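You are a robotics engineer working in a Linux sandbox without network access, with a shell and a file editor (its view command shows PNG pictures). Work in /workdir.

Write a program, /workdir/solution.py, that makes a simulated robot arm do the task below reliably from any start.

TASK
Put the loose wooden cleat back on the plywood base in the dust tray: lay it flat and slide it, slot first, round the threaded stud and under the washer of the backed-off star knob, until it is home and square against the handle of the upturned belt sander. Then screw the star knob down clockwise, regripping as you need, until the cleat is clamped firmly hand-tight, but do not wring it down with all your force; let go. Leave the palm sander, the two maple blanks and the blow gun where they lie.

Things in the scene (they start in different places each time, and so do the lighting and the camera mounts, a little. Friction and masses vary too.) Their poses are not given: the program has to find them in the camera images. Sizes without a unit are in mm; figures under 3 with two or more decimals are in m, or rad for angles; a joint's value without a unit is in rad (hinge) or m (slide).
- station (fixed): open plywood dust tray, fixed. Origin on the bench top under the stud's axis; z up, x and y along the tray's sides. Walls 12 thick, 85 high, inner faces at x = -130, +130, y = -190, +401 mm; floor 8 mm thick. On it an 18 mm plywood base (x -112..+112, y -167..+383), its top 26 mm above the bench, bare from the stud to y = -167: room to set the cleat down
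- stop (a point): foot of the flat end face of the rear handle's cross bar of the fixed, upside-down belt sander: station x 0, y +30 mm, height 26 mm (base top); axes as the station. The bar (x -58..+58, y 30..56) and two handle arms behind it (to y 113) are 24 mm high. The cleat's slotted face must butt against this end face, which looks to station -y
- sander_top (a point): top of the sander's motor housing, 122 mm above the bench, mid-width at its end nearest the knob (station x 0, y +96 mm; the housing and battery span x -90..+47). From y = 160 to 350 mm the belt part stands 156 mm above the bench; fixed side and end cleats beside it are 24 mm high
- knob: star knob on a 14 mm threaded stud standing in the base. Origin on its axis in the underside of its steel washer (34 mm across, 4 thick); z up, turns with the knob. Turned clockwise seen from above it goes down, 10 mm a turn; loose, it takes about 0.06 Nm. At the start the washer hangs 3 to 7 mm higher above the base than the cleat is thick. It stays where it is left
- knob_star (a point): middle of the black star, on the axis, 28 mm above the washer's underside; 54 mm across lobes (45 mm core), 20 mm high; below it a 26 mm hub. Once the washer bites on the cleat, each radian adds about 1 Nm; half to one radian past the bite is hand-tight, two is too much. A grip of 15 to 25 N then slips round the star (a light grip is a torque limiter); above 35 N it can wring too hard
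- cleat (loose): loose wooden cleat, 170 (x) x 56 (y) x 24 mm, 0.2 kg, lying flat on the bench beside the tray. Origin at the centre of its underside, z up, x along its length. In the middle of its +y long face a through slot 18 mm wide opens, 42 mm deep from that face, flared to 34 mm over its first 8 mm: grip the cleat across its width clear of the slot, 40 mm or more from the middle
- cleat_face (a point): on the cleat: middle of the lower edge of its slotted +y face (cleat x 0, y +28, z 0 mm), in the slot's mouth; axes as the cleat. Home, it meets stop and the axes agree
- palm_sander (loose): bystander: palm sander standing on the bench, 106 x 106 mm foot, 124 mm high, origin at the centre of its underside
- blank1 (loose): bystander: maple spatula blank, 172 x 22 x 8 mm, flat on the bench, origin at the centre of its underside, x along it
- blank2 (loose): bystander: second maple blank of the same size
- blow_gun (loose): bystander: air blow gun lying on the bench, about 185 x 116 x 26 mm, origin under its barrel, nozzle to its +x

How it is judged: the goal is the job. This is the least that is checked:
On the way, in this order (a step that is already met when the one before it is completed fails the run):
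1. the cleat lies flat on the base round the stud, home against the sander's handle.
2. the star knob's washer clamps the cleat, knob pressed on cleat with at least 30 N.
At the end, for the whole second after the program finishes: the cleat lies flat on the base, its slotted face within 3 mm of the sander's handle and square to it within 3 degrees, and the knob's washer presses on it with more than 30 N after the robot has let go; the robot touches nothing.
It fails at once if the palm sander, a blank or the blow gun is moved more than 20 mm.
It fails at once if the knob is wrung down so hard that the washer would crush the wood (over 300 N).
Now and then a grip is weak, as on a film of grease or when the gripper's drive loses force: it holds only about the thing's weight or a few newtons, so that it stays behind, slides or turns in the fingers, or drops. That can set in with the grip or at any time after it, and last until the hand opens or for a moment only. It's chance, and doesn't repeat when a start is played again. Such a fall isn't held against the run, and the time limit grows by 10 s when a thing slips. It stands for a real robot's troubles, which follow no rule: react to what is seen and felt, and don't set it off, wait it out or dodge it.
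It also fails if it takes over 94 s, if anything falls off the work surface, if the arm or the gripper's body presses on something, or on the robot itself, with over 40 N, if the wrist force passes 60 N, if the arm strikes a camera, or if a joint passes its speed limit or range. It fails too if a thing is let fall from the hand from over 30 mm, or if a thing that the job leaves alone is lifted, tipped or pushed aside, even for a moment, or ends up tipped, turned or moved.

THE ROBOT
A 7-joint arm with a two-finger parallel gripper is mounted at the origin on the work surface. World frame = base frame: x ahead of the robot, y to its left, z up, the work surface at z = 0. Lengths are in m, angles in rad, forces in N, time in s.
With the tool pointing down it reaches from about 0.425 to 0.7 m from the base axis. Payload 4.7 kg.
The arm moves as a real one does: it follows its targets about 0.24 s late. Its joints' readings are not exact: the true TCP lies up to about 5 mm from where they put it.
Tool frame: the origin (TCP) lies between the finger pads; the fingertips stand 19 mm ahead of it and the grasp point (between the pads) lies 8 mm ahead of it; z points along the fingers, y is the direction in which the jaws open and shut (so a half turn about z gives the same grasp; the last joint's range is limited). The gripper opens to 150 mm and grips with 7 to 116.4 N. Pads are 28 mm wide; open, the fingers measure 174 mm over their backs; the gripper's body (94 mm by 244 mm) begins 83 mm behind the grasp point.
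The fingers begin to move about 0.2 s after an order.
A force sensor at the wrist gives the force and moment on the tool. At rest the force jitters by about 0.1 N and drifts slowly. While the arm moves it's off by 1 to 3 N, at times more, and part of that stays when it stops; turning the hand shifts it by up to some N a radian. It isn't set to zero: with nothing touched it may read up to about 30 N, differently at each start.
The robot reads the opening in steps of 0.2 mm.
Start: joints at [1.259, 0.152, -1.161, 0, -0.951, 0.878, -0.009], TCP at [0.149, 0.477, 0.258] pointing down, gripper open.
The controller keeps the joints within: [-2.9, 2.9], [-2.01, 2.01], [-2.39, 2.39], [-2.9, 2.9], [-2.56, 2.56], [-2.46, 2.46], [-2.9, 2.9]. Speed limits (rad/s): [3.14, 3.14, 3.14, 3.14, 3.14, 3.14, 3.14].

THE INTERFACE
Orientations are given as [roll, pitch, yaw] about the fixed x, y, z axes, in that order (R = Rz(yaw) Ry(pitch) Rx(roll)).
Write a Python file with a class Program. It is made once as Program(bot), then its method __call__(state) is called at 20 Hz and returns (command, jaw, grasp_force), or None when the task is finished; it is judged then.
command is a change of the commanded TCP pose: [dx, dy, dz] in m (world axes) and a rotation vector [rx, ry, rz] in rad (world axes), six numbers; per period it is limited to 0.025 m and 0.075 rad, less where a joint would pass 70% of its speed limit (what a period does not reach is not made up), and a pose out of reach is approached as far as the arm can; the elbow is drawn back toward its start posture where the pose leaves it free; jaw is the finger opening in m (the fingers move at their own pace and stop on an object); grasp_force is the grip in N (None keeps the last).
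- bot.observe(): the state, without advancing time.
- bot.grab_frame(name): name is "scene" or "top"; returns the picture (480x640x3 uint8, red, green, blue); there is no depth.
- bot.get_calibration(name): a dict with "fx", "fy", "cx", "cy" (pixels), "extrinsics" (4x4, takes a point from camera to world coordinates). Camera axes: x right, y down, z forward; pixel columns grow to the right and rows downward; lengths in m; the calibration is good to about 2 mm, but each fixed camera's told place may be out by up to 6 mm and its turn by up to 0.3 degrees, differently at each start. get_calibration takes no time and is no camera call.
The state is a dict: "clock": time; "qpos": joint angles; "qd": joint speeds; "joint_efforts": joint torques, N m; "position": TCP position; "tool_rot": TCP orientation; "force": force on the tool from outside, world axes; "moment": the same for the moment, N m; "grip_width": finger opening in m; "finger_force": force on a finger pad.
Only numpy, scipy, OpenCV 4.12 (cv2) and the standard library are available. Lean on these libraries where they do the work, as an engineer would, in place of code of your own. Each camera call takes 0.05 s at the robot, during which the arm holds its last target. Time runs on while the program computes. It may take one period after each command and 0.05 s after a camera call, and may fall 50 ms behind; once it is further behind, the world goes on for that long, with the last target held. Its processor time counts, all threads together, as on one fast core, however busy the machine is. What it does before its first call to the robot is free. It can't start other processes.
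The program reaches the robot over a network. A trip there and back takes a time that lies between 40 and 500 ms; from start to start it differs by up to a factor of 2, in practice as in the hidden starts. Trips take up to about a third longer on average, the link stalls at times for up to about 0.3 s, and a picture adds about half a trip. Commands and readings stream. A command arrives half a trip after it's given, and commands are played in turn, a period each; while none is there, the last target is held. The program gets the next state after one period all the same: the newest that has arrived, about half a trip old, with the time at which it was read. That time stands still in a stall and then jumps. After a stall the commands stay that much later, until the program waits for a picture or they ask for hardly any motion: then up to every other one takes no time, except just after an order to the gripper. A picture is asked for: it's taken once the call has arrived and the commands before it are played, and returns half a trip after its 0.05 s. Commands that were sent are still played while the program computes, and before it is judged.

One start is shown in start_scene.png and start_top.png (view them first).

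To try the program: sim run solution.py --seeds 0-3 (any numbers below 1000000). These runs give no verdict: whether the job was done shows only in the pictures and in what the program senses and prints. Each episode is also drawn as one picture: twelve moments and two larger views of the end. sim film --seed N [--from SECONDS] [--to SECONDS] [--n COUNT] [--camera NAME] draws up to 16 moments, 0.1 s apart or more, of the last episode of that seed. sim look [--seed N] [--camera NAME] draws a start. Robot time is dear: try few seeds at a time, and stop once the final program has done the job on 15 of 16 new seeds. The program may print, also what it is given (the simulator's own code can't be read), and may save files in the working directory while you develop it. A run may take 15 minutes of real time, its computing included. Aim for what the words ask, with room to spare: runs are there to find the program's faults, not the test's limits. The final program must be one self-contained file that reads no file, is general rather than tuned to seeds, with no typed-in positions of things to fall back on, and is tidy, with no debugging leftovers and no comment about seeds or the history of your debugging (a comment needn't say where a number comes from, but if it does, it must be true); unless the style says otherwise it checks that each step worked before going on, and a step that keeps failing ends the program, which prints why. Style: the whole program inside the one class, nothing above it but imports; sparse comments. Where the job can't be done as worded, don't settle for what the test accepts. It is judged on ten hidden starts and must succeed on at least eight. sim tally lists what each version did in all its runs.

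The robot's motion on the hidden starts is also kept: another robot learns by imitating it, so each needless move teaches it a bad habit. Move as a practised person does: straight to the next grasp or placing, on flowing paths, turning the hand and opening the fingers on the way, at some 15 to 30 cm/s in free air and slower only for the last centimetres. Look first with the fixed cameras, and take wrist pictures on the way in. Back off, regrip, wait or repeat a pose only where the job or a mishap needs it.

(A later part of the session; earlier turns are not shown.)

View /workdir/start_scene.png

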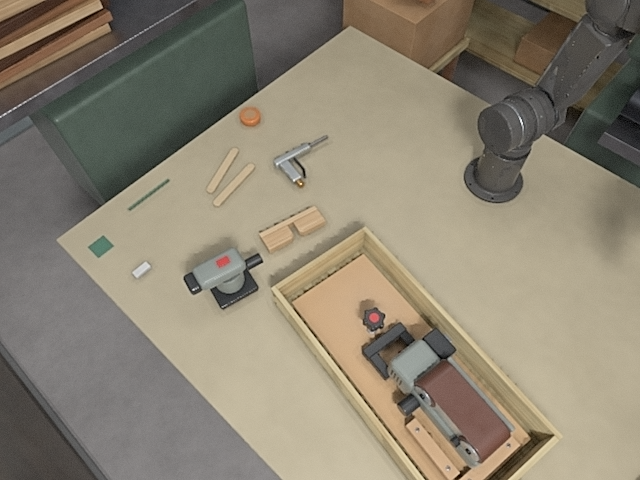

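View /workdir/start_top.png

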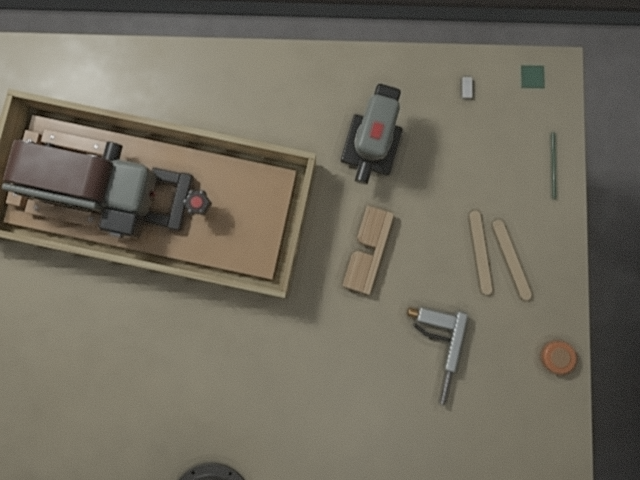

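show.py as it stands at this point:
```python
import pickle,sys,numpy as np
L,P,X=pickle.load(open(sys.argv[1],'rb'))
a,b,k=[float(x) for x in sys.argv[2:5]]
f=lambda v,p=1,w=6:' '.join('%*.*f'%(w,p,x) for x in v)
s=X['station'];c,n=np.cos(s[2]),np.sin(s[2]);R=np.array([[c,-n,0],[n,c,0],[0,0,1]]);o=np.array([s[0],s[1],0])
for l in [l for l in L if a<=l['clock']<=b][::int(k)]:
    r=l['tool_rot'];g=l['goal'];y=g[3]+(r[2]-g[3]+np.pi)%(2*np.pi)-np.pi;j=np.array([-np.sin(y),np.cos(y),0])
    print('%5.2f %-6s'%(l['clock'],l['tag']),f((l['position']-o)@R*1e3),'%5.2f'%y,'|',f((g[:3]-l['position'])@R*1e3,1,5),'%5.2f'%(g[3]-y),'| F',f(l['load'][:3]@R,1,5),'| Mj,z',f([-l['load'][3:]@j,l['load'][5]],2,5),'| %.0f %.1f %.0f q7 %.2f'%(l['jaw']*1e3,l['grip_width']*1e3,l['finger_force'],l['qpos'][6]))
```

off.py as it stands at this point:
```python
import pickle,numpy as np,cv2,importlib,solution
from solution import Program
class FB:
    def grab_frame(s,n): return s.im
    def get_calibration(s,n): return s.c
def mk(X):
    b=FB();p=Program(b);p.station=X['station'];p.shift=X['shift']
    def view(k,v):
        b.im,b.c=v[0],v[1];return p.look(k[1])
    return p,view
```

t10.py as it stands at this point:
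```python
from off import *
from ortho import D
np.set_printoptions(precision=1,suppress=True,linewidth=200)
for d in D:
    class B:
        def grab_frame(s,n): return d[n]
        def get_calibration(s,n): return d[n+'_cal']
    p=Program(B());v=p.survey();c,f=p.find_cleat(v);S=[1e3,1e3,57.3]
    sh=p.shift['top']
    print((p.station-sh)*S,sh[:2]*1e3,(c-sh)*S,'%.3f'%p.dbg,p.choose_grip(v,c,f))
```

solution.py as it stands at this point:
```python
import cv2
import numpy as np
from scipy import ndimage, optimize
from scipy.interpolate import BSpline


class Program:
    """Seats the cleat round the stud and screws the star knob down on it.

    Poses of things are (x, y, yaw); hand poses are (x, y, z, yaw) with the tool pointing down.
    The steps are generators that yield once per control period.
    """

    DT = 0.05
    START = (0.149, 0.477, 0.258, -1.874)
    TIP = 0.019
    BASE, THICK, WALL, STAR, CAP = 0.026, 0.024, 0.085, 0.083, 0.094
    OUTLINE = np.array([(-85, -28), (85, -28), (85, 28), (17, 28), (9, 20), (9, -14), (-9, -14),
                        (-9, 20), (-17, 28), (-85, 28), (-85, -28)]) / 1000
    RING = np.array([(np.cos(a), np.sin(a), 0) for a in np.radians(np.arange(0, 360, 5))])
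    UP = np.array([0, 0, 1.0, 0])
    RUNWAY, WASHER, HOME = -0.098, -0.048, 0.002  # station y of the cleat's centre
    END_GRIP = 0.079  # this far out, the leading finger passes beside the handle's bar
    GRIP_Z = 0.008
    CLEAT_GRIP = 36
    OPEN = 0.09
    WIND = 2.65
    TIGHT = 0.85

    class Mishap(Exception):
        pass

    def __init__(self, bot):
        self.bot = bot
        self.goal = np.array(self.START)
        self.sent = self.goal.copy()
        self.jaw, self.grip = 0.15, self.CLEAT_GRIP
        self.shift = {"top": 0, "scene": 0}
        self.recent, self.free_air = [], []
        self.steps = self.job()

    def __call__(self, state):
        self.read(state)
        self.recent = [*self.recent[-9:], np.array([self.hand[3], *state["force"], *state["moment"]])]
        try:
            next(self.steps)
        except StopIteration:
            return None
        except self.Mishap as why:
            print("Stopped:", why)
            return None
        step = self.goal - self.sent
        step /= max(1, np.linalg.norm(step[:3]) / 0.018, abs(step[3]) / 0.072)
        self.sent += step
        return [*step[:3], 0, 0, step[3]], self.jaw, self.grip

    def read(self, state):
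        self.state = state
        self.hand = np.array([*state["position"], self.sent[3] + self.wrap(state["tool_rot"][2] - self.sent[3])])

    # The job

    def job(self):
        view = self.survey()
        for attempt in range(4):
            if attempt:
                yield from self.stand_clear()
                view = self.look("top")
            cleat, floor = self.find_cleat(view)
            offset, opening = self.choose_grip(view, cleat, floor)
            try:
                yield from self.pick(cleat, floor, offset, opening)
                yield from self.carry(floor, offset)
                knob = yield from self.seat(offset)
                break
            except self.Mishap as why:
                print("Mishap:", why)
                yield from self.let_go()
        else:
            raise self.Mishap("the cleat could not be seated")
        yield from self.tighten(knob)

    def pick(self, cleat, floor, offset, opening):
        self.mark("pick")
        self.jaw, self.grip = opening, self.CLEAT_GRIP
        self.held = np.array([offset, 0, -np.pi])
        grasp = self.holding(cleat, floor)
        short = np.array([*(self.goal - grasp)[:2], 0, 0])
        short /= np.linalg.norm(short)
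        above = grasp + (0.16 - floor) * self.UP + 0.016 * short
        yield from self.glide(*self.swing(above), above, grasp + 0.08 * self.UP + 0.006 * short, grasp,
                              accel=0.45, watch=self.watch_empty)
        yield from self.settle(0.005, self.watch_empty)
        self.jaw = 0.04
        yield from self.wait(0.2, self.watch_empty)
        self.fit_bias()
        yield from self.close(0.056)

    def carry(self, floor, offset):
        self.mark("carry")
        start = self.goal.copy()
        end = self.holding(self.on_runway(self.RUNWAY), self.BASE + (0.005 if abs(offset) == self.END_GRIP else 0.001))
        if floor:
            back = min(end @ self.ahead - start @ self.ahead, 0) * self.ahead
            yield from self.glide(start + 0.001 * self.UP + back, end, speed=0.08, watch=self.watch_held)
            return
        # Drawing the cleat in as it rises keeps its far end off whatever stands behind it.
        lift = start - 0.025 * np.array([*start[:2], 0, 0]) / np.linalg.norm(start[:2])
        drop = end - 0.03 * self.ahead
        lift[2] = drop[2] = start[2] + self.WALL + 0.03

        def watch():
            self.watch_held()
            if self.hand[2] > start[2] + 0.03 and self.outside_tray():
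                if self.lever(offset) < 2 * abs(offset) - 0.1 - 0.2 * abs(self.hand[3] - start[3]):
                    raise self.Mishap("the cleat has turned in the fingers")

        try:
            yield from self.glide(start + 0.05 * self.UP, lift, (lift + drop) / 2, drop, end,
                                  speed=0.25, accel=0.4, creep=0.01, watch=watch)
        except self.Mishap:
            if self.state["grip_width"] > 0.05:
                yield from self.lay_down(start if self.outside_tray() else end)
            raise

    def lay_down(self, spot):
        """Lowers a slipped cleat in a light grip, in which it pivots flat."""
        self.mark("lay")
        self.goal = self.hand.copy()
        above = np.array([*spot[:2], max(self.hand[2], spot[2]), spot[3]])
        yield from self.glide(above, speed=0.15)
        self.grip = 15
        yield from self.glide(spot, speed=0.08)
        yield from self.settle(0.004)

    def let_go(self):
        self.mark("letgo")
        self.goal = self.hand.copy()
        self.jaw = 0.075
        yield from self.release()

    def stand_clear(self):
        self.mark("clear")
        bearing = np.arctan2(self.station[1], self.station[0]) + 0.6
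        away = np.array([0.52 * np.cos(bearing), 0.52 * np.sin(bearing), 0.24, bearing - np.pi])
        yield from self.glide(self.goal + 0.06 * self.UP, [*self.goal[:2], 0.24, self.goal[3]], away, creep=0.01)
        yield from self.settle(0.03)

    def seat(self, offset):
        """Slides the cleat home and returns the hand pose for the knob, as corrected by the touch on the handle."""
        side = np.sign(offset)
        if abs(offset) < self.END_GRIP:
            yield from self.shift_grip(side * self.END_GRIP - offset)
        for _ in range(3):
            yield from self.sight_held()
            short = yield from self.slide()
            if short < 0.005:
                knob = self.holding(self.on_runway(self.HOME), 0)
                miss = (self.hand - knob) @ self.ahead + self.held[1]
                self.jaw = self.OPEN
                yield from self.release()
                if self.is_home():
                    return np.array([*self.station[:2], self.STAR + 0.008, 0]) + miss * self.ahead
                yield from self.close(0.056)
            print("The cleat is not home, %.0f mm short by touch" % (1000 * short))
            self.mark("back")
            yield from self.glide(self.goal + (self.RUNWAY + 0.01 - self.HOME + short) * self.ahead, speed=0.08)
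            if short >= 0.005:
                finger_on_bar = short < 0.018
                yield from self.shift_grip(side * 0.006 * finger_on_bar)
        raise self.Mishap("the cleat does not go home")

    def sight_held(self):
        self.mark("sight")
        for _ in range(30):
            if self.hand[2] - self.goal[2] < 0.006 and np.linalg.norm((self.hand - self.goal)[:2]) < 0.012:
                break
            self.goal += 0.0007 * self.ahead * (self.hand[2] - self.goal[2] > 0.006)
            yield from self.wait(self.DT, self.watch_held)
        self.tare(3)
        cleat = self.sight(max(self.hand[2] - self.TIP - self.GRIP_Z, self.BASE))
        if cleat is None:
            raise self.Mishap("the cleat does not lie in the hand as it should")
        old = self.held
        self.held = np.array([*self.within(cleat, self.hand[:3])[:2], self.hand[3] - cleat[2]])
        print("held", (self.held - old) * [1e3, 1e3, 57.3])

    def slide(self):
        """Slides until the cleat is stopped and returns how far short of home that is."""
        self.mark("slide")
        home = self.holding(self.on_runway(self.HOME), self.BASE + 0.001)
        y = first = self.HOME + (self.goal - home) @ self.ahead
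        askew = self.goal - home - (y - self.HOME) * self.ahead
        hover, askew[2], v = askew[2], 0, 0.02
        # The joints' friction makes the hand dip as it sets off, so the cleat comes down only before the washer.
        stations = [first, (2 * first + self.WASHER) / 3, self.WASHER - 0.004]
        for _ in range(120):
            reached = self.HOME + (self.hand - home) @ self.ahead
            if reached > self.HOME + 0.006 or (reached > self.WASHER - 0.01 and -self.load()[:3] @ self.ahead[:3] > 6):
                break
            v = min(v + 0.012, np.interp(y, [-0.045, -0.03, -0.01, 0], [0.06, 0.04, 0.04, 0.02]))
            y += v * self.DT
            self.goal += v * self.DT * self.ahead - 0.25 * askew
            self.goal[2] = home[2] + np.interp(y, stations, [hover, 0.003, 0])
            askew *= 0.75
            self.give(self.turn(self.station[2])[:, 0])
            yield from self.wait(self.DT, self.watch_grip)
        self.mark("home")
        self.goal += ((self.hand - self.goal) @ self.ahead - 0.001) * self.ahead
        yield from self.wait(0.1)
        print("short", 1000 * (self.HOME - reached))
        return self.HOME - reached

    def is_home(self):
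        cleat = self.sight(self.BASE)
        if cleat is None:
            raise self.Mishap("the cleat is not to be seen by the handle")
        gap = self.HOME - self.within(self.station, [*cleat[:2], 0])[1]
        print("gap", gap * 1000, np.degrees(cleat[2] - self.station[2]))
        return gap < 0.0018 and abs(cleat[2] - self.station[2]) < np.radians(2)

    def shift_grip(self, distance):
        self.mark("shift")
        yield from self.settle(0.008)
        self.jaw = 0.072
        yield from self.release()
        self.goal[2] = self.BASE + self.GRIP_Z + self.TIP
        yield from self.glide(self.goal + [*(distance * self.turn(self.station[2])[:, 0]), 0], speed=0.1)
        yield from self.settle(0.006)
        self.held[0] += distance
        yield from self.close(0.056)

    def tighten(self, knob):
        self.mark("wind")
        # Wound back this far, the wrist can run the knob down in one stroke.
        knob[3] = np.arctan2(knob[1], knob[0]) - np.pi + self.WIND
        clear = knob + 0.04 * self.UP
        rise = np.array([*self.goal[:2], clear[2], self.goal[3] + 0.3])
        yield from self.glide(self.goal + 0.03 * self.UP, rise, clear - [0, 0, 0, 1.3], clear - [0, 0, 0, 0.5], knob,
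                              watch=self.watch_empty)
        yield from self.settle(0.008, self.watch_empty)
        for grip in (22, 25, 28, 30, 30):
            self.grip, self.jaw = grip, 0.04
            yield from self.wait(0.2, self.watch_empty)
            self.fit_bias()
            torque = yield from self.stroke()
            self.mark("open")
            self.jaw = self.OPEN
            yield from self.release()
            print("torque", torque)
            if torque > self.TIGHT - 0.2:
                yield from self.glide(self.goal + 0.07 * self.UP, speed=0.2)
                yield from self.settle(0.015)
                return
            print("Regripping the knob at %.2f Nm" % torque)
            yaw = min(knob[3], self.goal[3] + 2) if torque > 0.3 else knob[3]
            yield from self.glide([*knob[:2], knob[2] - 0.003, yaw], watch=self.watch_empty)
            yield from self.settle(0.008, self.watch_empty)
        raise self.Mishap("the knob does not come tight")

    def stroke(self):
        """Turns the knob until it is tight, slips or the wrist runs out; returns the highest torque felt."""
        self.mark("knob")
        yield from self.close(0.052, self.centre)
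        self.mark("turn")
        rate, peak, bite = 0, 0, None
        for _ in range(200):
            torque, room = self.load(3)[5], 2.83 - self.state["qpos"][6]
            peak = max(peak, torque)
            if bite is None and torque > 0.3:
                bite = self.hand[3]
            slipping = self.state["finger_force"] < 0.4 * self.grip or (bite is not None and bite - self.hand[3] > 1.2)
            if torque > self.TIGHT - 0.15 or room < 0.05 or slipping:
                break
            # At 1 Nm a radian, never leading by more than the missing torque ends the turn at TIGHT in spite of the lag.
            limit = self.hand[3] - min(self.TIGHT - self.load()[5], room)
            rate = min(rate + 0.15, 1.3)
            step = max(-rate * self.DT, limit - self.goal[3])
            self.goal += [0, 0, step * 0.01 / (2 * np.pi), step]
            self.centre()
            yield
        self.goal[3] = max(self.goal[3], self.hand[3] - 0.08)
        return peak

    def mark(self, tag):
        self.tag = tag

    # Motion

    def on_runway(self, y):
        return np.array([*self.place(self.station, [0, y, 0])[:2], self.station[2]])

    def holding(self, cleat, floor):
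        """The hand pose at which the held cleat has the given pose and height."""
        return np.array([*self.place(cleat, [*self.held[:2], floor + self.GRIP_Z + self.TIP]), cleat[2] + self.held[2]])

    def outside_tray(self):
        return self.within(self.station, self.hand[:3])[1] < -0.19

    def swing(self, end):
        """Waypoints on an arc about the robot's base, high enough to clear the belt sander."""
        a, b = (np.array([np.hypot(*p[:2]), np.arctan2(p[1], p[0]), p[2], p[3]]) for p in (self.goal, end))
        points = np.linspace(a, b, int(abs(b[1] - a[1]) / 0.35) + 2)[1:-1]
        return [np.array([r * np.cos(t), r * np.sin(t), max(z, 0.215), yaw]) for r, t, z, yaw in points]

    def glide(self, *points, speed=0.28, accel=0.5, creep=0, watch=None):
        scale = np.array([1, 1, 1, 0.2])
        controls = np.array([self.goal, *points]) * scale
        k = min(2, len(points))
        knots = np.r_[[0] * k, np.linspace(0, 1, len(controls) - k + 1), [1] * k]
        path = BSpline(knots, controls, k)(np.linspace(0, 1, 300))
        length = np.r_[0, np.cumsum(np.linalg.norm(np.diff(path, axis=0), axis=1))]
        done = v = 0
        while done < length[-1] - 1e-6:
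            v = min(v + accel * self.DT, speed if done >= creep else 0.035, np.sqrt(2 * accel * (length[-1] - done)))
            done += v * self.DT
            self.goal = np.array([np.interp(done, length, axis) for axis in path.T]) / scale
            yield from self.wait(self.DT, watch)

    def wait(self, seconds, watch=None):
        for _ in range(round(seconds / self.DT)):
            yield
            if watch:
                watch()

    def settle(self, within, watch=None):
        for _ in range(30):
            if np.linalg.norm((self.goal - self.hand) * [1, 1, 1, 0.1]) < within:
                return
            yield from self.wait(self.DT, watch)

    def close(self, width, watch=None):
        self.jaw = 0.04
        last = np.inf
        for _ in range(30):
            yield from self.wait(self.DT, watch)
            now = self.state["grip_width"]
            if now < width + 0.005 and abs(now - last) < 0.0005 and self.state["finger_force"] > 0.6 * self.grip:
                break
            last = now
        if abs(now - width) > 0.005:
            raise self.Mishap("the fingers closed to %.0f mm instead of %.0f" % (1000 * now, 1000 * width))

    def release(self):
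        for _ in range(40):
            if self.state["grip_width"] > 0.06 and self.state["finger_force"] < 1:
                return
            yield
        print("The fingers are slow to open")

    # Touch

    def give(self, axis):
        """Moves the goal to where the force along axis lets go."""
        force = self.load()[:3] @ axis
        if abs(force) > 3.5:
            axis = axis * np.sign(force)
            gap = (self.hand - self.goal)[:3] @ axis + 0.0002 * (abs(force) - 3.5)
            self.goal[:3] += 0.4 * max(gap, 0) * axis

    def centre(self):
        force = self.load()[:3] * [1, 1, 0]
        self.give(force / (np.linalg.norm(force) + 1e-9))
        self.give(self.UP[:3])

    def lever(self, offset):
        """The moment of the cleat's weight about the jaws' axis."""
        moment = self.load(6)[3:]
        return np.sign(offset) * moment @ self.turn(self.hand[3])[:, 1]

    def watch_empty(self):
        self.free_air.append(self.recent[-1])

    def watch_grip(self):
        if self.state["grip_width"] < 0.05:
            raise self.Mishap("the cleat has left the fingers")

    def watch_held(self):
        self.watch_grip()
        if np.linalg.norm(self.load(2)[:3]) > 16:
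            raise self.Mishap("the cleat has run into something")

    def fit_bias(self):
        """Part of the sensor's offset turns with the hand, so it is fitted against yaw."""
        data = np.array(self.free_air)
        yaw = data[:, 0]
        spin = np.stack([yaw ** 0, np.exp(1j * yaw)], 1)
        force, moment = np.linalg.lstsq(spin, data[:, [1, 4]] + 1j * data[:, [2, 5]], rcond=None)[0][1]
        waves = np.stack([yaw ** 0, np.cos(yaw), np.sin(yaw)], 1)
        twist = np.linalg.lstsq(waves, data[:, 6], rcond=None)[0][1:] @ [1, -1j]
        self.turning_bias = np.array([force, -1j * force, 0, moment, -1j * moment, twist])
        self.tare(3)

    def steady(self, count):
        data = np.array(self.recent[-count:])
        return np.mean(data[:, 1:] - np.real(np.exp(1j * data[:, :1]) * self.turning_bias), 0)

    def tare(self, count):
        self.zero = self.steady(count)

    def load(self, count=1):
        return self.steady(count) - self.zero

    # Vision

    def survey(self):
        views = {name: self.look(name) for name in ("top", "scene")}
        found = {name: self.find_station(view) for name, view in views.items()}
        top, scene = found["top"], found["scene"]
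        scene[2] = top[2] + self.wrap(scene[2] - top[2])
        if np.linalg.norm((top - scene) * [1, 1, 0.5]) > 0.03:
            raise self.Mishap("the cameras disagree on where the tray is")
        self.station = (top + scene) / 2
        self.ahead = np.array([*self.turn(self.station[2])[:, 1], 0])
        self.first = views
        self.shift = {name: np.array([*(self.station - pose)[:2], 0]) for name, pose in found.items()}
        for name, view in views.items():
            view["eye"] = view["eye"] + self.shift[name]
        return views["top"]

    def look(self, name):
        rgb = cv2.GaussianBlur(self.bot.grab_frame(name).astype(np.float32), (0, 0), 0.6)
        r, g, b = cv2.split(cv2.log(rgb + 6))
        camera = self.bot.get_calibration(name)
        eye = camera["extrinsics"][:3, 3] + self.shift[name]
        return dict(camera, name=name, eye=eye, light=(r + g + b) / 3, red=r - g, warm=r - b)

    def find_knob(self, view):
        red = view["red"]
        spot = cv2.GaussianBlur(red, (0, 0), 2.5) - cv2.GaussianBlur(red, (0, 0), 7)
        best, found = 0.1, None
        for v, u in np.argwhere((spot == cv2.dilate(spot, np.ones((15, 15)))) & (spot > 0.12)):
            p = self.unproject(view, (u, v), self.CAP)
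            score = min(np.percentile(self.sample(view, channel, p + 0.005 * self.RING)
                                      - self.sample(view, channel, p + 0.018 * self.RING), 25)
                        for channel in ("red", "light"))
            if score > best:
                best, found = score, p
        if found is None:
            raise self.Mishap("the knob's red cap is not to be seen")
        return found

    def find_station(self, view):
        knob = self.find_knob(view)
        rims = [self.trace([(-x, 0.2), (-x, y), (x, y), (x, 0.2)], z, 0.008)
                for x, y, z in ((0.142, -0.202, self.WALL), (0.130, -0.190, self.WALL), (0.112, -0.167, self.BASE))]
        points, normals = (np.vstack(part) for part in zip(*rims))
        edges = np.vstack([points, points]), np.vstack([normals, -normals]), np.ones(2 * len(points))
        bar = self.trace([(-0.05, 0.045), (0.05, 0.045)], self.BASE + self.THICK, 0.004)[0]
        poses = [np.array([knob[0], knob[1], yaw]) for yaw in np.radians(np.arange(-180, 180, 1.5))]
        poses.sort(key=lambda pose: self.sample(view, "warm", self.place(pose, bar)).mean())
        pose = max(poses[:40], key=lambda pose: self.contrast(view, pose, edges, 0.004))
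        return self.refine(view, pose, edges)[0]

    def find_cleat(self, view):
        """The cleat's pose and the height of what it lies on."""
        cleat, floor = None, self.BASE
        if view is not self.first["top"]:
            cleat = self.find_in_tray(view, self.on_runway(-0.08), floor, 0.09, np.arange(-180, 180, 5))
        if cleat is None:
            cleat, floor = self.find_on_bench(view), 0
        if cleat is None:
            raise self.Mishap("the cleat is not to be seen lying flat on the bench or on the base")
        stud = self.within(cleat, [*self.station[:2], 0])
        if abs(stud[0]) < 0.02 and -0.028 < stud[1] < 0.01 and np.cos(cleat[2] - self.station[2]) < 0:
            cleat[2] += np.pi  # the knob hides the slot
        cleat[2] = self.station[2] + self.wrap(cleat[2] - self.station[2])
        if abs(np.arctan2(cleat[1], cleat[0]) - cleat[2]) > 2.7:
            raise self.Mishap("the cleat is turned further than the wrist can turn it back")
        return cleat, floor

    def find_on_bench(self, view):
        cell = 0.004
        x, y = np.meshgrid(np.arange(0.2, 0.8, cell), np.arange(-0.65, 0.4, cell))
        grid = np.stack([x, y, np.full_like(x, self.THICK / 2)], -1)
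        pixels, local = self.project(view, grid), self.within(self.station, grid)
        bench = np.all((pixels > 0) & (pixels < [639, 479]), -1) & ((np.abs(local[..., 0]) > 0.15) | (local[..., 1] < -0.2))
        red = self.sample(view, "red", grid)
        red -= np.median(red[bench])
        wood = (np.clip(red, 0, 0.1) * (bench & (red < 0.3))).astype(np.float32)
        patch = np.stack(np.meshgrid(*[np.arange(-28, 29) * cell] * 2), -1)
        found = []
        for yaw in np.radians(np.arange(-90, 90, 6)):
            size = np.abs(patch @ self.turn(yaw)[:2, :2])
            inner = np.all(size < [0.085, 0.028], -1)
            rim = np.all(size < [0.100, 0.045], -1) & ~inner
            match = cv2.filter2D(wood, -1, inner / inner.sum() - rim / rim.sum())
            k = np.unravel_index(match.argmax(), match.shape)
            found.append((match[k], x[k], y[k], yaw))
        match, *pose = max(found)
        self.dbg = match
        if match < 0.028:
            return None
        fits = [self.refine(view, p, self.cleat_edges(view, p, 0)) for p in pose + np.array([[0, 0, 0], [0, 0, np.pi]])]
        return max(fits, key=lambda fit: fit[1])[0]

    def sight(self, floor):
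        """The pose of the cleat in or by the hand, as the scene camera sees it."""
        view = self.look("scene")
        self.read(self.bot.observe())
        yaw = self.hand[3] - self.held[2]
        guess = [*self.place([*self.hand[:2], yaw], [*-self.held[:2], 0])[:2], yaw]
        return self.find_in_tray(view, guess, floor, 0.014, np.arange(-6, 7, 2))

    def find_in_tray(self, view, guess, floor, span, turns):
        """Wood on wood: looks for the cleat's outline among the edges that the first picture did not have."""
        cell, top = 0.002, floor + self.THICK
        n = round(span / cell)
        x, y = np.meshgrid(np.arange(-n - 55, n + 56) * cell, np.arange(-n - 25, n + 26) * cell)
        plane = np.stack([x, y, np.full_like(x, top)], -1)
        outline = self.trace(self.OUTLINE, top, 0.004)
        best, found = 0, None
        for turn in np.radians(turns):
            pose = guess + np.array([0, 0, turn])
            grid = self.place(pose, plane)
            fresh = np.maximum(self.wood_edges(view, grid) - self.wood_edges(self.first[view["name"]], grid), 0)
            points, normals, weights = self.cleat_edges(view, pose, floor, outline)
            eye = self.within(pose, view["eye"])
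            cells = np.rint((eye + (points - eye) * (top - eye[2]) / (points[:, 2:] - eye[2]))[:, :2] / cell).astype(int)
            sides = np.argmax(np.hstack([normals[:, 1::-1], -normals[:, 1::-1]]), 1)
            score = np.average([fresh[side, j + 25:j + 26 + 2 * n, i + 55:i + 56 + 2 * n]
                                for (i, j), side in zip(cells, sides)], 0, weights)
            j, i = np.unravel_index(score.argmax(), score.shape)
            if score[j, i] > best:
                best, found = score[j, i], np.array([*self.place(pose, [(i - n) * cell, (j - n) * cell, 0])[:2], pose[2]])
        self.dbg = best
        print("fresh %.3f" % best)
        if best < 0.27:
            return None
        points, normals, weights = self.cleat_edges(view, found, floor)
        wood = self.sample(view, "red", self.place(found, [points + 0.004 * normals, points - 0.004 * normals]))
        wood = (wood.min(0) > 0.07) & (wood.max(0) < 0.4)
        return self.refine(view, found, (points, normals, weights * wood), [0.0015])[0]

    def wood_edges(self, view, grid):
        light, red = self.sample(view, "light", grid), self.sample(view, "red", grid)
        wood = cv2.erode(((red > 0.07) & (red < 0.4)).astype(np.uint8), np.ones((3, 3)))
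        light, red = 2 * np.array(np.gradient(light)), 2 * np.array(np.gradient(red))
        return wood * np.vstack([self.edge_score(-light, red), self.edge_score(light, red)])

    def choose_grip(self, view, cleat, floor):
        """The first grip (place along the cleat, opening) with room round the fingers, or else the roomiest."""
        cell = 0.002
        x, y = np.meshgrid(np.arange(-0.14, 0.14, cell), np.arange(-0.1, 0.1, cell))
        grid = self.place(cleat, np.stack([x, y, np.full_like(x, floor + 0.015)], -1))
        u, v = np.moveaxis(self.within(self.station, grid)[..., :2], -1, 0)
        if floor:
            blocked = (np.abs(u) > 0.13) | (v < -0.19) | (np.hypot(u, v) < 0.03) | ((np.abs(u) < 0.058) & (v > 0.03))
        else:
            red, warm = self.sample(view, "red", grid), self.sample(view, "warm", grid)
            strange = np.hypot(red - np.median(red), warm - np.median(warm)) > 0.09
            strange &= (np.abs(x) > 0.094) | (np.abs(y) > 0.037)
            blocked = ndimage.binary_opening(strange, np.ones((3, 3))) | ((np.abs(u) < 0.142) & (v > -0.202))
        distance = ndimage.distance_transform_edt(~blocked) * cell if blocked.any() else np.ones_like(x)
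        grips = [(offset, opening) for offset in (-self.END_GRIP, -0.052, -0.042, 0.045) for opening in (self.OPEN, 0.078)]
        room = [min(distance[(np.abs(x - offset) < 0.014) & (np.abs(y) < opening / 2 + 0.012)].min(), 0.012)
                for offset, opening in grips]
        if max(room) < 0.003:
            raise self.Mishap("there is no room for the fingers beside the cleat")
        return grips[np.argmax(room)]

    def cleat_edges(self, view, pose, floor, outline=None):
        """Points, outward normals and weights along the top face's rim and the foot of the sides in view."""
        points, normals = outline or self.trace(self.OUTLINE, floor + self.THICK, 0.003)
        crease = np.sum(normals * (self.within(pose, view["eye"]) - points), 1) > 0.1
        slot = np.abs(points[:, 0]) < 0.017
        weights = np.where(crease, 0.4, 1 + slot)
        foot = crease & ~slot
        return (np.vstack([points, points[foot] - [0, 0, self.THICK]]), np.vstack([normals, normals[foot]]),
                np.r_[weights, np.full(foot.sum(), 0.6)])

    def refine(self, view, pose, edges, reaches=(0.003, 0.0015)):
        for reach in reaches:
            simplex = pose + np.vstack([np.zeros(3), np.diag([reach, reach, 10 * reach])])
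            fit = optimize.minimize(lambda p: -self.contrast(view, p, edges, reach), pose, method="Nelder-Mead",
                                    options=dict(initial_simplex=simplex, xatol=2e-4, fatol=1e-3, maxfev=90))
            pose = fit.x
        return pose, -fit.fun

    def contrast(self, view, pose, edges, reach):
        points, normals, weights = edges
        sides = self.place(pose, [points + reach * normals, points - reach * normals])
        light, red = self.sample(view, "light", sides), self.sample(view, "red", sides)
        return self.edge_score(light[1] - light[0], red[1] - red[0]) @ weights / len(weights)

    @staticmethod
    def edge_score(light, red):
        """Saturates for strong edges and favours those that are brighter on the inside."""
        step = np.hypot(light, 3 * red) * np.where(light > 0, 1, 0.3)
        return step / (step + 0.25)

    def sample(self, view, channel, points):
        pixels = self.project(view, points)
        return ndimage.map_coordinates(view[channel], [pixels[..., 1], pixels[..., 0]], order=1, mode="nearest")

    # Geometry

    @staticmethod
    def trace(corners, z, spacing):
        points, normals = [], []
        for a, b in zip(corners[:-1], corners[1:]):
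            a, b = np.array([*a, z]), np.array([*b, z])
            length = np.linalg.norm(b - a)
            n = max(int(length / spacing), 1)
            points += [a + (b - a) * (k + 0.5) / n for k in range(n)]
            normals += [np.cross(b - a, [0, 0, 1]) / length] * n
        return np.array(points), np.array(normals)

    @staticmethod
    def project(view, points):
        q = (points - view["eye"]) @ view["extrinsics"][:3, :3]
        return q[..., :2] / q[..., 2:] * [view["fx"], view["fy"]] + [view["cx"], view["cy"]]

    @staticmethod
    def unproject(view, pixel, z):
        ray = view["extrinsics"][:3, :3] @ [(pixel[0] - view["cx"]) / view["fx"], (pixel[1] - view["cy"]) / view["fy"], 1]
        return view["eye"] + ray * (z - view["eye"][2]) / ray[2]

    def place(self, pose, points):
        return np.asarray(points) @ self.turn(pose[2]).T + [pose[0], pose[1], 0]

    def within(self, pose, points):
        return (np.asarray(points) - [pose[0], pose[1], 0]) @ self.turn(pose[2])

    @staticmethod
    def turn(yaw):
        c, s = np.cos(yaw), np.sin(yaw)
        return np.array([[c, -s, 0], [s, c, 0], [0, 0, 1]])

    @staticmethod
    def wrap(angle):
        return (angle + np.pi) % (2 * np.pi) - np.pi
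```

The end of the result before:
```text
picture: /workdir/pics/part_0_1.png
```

```bash
cd /workdir; sim film --seed 1 --from 6.4 --to 9.2 --n 12
```

```bash
cd /workdir; ls -t pics | head -3; python3 show.py data/r_18659333.pkl 17.2 19.6 2
```

```text
picture: /workdir/pics/part_1_1.png
```

```text
part_1_1.png
part_0_1.png
z.png
17.22 pick   -232.4 -398.2   84.1 -3.24 |   2.7   1.1 -57.1  0.02 | F   0.4   0.3  -1.7 | Mj,z -0.01 -0.00 | 90 90.1 0 q7 -0.58
17.32 pick   -232.4 -399.6   64.2 -3.24 |   2.6   2.5 -37.2  0.01 | F   0.6  -1.3  -1.6 | Mj,z -0.03 -0.01 | 90 90.1 0 q7 -0.59
17.41 pick   -232.4 -399.4   49.1 -3.23 |   2.7   2.4 -22.1  0.01 | F  -0.5  -0.9  -1.3 | Mj,z  0.01 -0.00 | 90 90.1 0 q7 -0.59
17.52 pick   -232.4 -399.3   37.3 -3.23 |   2.7   2.3 -10.3  0.01 | F   0.7   0.2  -1.0 | Mj,z -0.00  0.00 | 90 90.1 0 q7 -0.59
17.62 pick   -232.0 -399.2   31.8 -3.23 |   2.3   2.2  -4.8  0.01 | F  -0.2   0.0  -0.5 | Mj,z -0.01  0.00 | 90 90.1 0 q7 -0.59
17.72 pick   -231.2 -398.7   29.2 -3.23 |   1.5   1.7  -2.2  0.00 | F   0.5   0.3  -0.2 | Mj,z -0.02  0.00 | 40 90.1 0 q7 -0.60
17.82 pick   -230.3 -397.9   27.9 -3.22 |   0.6   0.9  -0.9  0.00 | F   0.3   0.1  -0.2 | Mj,z -0.02 -0.00 | 40 90.1 0 q7 -0.60
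17.92 pick   -229.9 -397.4   27.3 -3.22 |   0.1   0.4  -0.3  0.00 | F   0.3   0.1   0.1 | Mj,z  0.00  0.00 | 40 90.1 0 q7 -0.60
18.02 pick   -229.6 -397.1   26.9 -3.22 |  -0.1   0.1   0.1 -0.00 | F  -0.0   0.1   0.2 | Mj,z  0.01  0.00 | 40 76.4 0 q7 -0.60
18.12 pick   -229.6 -397.1   26.8 -3.23 |  -0.2   0.0   0.2  0.01 | F   1.0   0.7   2.1 | Mj,z -0.06 -0.01 | 40 56.3 38 q7 -0.59
18.22 carry  -229.6 -397.1   26.8 -3.23 |  -0.2   0.1   2.9  0.00 | F  -0.1  -0.5   1.2 | Mj,z  0.02 -0.04 | 40 56.1 36 q7 -0.59
18.32 carry  -229.6 -397.1   26.8 -3.23 |  -0.2   0.1   6.4  0.00 | F  -0.1  -0.5   1.3 | Mj,z  0.01 -0.04 | 40 56.1 36 q7 -0.59
18.42 carry  -229.6 -397.1   26.8 -3.22 |  -0.2   0.2   9.9  0.00 | F  -0.2  -0.6   1.3 | Mj,z  0.00 -0.05 | 40 56.1 36 q7 -0.59
18.52 carry  -229.6 -397.1   26.8 -3.22 |  -0.3   0.3  14.4  0.00 | F  -0.1  -0.7   1.3 | Mj,z -0.02 -0.06 | 40 56.1 36 q7 -0.60
18.61 carry  -230.1 -396.0   26.9 -3.22 |  -0.1  -0.5  22.8  0.00 | F   0.6  -0.8  -0.5 | Mj,z -0.15 -0.04 | 40 56.1 36 q7 -0.60
18.71 carry  -232.3 -393.3   28.7 -3.22 |   1.4  -2.4  33.5 -0.00 | F  -0.5  -0.6  -2.3 | Mj,z  0.06 -0.00 | 40 56.1 36 q7 -0.60
18.82 carry  -233.4 -392.0   35.6 -3.22 |   1.0  -1.9  42.9 -0.00 | F  -0.2  -0.7  -2.9 | Mj,z  0.17 -0.00 | 40 56.1 36 q7 -0.60
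18.92 carry  -232.9 -392.6   45.3 -3.22 |  -2.6   2.1  53.2 -0.00 | F   0.2  -0.5  -3.3 | Mj,z  0.14 -0.00 | 40 56.1 36 q7 -0.60
19.02 carry  -232.0 -393.6   58.2 -3.22 |  -7.3  11.4  62.5  0.00 | F   0.1  -0.3  -2.5 | Mj,z  0.13 -0.00 | 40 56.1 36 q7 -0.60
19.12 carry  -232.9 -392.6   73.8 -3.22 |  -0.0  29.3  60.9  0.02 | F  -0.3  -1.3  -3.9 | Mj,z  0.16  0.00 | 40 56.1 36 q7 -0.60
19.22 carry  -235.1 -389.6   92.4 -3.22 |  13.7  47.3  47.7  0.04 | F  -0.5  -1.6  -1.9 | Mj,z  0.22 -0.01 | 40 56.1 36 q7 -0.60
19.32 carry  -234.9 -381.4  111.5 -3.22 |  26.6  59.9  30.4  0.05 | F  -0.7  -2.7  -1.3 | Mj,z  0.25 -0.02 | 40 56.1 36 q7 -0.59
19.41 carry  -230.7 -368.3  124.8 -3.21 |  36.0  67.3  17.2  0.06 | F  -1.0  -2.0  -1.3 | Mj,z  0.26 -0.02 | 40 56.1 36 q7 -0.58
19.51 carry  -221.5 -351.6  135.2 -3.19 |  40.6  71.0   6.8  0.07 | F  -0.5   0.4  -1.6 | Mj,z  0.27 -0.00 | 40 56.1 36 q7 -0.56
```

View /workdir/pics/part_1_1.png

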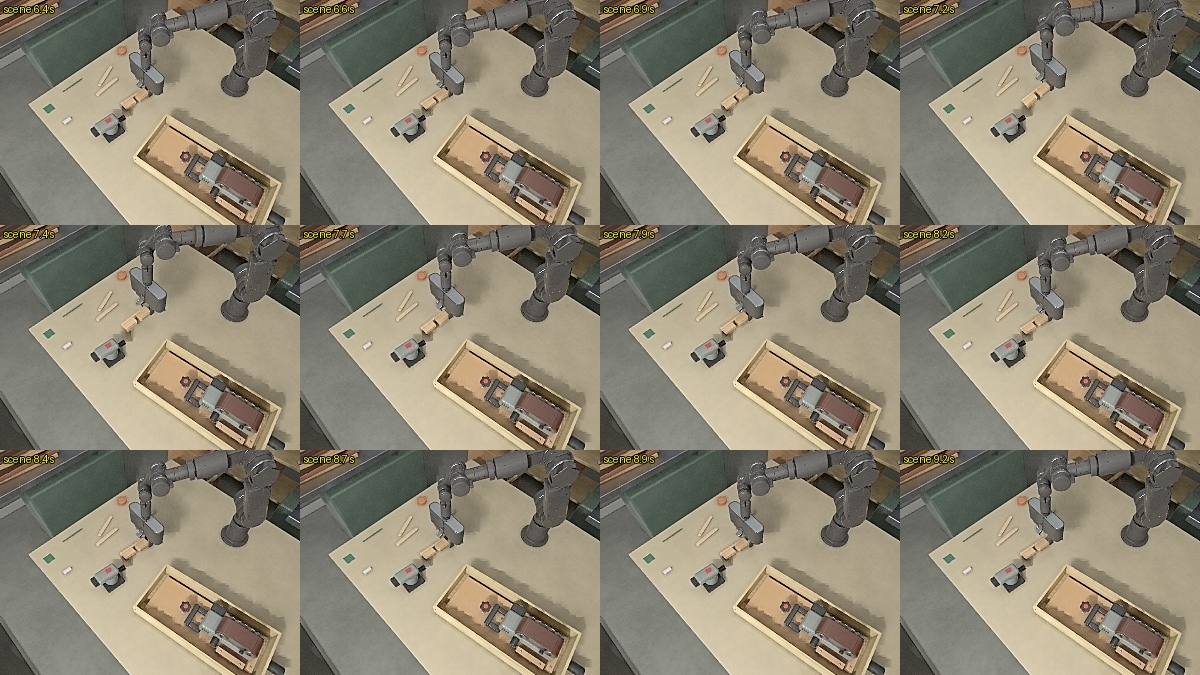

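```bash
cd /workdir; cat > t11.py <<'E'
from off import *
import sys
T=[]
for f,keys in (('data/r_18659333.pkl',None),('data/r_18620239.pkl',None)):
    L,P,X=pickle.load(open(f,'rb'));p,view=mk(X);s=p.station
    print(list(P))
    ks=[k for k in P if k[0][:3] in('end',)]+[k for k in P if k[0][:4]=='home'][:1]
    for k in ks:
        val=P[k];v=view(k,val)
        x,y=np.meshgrid(np.arange(-.13,.11,.0004),np.arange(.075,-.06,-.0004))
        uv=p.project(v,p.place(s,np.stack([x,y,x*0+.05],-1))).astype(np.float32)
        t=cv2.remap(val[0][:,:,::-1],uv[...,0],uv[...,1],cv2.INTER_CUBIC)
        t=(255*(t/255.)**.6).astype(np.uint8)
        for yy in(56,30,-26): t[int((75-yy)/.4),::8]=(255,0,0)
        for xx in(-85,-58,58,85): t[::8,int((xx+130)/.4)]=(255,0,0)
        T.append(t)
cv2.imwrite('pics/z.png',np.vstack([np.hstack(T[i:i+3]) for i in range(0,len(T),3)]))
L,P,X=pickle.load(open('data/r_18659333.pkl','rb'));p,view=mk(X);T=[]
for k in (('start','top'),('clear2','top')):
    v=view(k,P[k]);r=p.find_on_bench(v);print(r)
    x,y=np.meshgrid(np.arange(-.12,.12,.0004),np.arange(.06,-.06,-.0004))
    uv=p.project(v,p.place(r,np.stack([x,y,x*0+.024],-1))).astype(np.float32)
    t=cv2.remap(P[k][0][:,:,::-1],uv[...,0],uv[...,1],cv2.INTER_CUBIC)
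    for a in p.cleat_edges(v,r,0)[0]: cv2.circle(t,(int((a[0]+.12)/.0004),int((.06-a[1])/.0004)),1,(255,0,0),-1)
    T.append(t)
a=cv2.imread('pics/z.png');b=np.hstack(T+[T[0]*0]);cv2.imwrite('pics/z.png',np.vstack([a,cv2.resize(b,(a.shape[1],b.shape[0]))]))
E
python3 t11.py
```

View /workdir/pics/z.png

```text
[('start', 'top'), ('start', 'scene'), ('clear2', 'top'), ('sight3', 'scene'), ('home4', 'scene'), ('sight5', 'scene'), ('home6', 'scene'), ('sight7', 'scene'), ('home8', 'scene'), ('clear9', 'top'), ('sight10', 'scene'), ('home11', 'scene'), ('end12', 'scene'), ('end13', 'top')]
[('start', 'top'), ('start', 'scene'), ('sight2', 'scene'), ('home3', 'scene'), ('end4', 'scene'), ('end5', 'top')]
[ 0.48893542 -0.34233552 -0.08665999]
[ 0.49433297 -0.33511423 -0.08136277]
```

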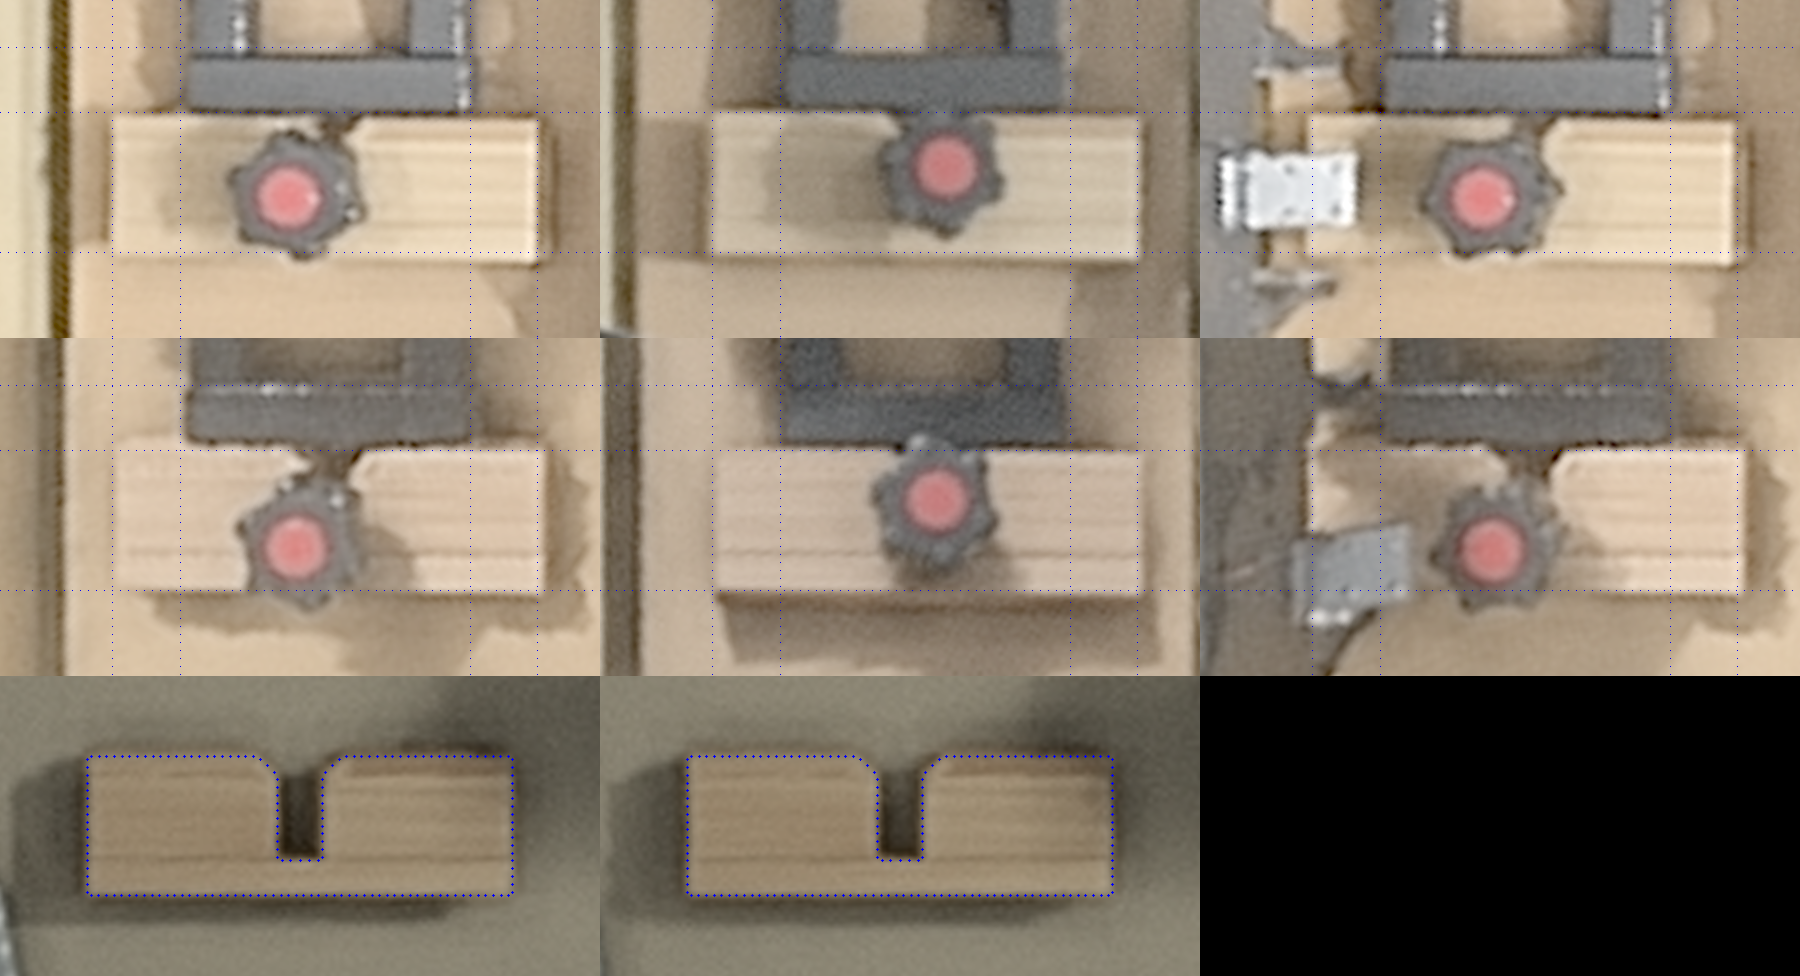

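```bash
cd /workdir; python3 - <<'E'
s=open('solution.py').read()
def rep(a,b):
    global s
    assert a in s,a
    s=s.replace(a,b)
rep('''            p = self.unproject(view, (u, v), self.CAP)
''','''            weight = np.clip(cv2.getRectSubPix(red, (19, 19), (float(u), float(v))) / red[v, u] - 0.5, 0, 0.2)
            down, right = np.array(ndimage.center_of_mass(weight + 1e-9)) - 9
            p = self.unproject(view, (u + right, v + down), self.CAP)
''')
rep('''        return self.refine(view, pose, edges)[0]

    def find_cleat''','''        pose = self.refine(view, pose, edges)[0]
        # The side walls fix x as well as the knob does; along the tray the knob is the nearer mark.
        return np.array([*self.place(pose, self.within(pose, knob) * [0.5, 1, 0])[:2], pose[2]])

    def find_cleat''')
rep('''            yield from self.glide(start + 0.05 * self.UP, lift, (lift + drop) / 2, drop, end,''','''            yield from self.glide(start + 0.05 * self.UP, lift, 0.6 * lift + 0.4 * drop, drop - 0.04 * self.ahead, drop, end,''')
rep('''            if self.hand[2] - self.goal[2] < 0.006 and np.linalg.norm((self.hand - self.goal)[:2]) < 0.012:
                break
            self.goal += 0.0007 * self.ahead * (self.hand[2] - self.goal[2] > 0.006)
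''','''            sinking = self.hand[2] - self.goal[2] > 0.0035
            if not sinking and np.linalg.norm((self.hand - self.goal)[:2]) < 0.007:
                break
            self.goal += 0.0006 * self.ahead * sinking
''')
rep('''            if reached > self.HOME + 0.006 or (reached > self.WASHER - 0.01 and -self.load()[:3] @ self.ahead[:3] > 6):''','''            # The flare needs a firmer push to guide the stud in than the handle needs to be felt.
            if reached > self.HOME + 0.006 or -self.load()[:3] @ self.ahead[:3] > (6 if reached > -0.016 else 13):''')
rep("gap < 0.0018 and abs(cleat[2] - self.station[2]) < np.radians(2)","gap < 0.002 and abs(cleat[2] - self.station[2]) < np.radians(2.4)")
rep("def sight(self, floor):","def sight(self, floor, least):")
rep("self.sight(self.BASE)","self.sight(self.BASE, 0.2)")
rep("self.GRIP_Z, self.BASE))","self.GRIP_Z, self.BASE), 0.28)")
rep("0.014, np.arange(-6, 7, 2))","0.014, np.arange(-6, 7, 2), least)")
rep("np.arange(-180, 180, 5))","np.arange(-180, 180, 5), 0.25)")
rep("span, turns):","span, turns, least):")
rep("best < 0.27","best < least")
open('solution.py','w').write(s)
E
sed -i 's/np.arange(-6, 7, 2))/np.arange(-6, 7, 2), .2)/' devtail.py; python3 t10.py | head -3
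cat solution.py devtail.py > dev.py; sim run dev.py --seeds 4-9
```

```text
[566.4 105.4  10.3] [ 3.9 -3.6] [ 484.9 -339.6   -5. ] 0.053 (-0.079, 0.09)
[558.   52.3  -9.4] [-3.9  2.6] [ 517.  -311.3  -25.7] 0.057 (-0.079, 0.09)
[537.8  43.    1.9] [0.7 2.1] [ 473.2 -351.2  -19.5] 0.054 (-0.042, 0.09)
seed 4: ran (25.68 s, 0.71 s of it while the program computed)
  peaks (forces smoothed over 0.04 s; joint_speed as a share of its limit): {'wrist_N': 16.84, 'joint_speed': 0.45}
  printed:
    fresh 0.427
    held [-1.2  2.9  0. ]
    short 0.23975527696983956
    fresh 0.292
    gap 0.8130133206893865 0.6027996973253291
    torque 0.7746489240892792
    done at 22.3167
    fresh 0.360
    FINAL [1.5 3.5] -0.6
    data/r_18839617.pkl
seed 5: ran (27.05 s, 0.79 s of it while the program computed)
  peaks (forces smoothed over 0.04 s; joint_speed as a share of its limit): {'wrist_N': 14.48, 'joint_speed': 0.45}
  printed:
    fresh 0.477
    held [-2.  2.  0.]
    short -0.7295837696073204
    fresh 0.318
    gap -0.8354272737432022 -0.7340901127404216
    torque 0.7590374002490615
    done at 23.8083
    fresh 0.299
    FINAL [2.4 3.4] -0.5
    data/r_18840159.pkl
seed 6: ran (25.04 s, 0.8 s of it while the program computed)
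  peaks (forces smoothed over 0.04 s; joint_speed as a share of its limit): {'wrist_N': 20.59, 'joint_speed': 0.45}
  printed:
    fresh 0.405
    held [ 1.3  2.1 -0.2]
    short 0.300246504629596
    fresh 0.257
    gap 1.6839916331088471 -0.05596852026226968
    torque 0.7039653590221426
    done at 21.7083
    fresh 0.399
    FINAL [0.5 2.8] -0.6
    data/r_18835812.pkl
seed 7: ran (29.9 s, 0.78 s of it while the program computed)
  peaks (forces smoothed over 0.04 s; joint_speed as a share of its limit): {'wrist_N': 26.57, 'joint_speed': 0.45}
  printed:
    fresh 0.439
    held [1.6 3.  1.2]
    short 1.4347580902507413
    fresh 0.304
    gap -1.442905148062599 -2.401788219609452
    The cleat is not home, 1 mm short by touch
    fresh 0.459
    held [ 0.5 -4.3  0.3]
    short -2.729164151400029
    fresh 0.330
    gap -0.9188450882445811 -1.4099482183326089
    torque 0.7362187744669467
    done at 26.7083
    fresh 0.385
    FINAL [1.4 3.6] 0.2
    data/r_18846703.pkl
seed 8: ran (26.29 s, 0.69 s of it while the program computed)
  peaks (forces smoothed over 0.04 s; joint_speed as a share of its limit): {'wrist_N': 24.42, 'joint_speed': 0.45}
  printed:
    fresh 0.474
    held [-0.7  3.6 -1. ]
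    short -0.09366787322216642
    fresh 0.349
    gap 0.1897006356964177 -0.486847606862261
    torque 0.7682550792638563
    done at 23.1417
    fresh 0.410
    FINAL [0.9 2.7] -0.7
    data/r_18871541.pkl
seed 9: ran (24.59 s, 0.43 s of it while the program computed)
  peaks (forces smoothed over 0.04 s; joint_speed as a share of its limit): {'wrist_N': 15.1, 'joint_speed': 0.45}
  printed:
    fresh 0.434
    held [-1.5 -3.1  1.3]
    short -0.7449148743825422
    fresh 0.389
    gap -0.615538742612966 -0.643347409762256
    torque 0.7516647221042807
    done at 21.4333
    fresh 0.348
    FINAL [-0.4  3.2] -0.8
    data/r_18871811.pkl
seed 4 drawn, picture: /workdir/pics/film_36_4.png
seed 5 drawn, picture: /workdir/pics/film_36_5.png
seed 6 drawn, picture: /workdir/pics/film_36_6.png
seed 7 drawn, picture: /workdir/pics/film_36_7.png
seed 8 drawn, picture: /workdir/pics/film_36_8.png
seed 9 drawn, picture: /workdir/pics/film_36_9.png
6 run
```

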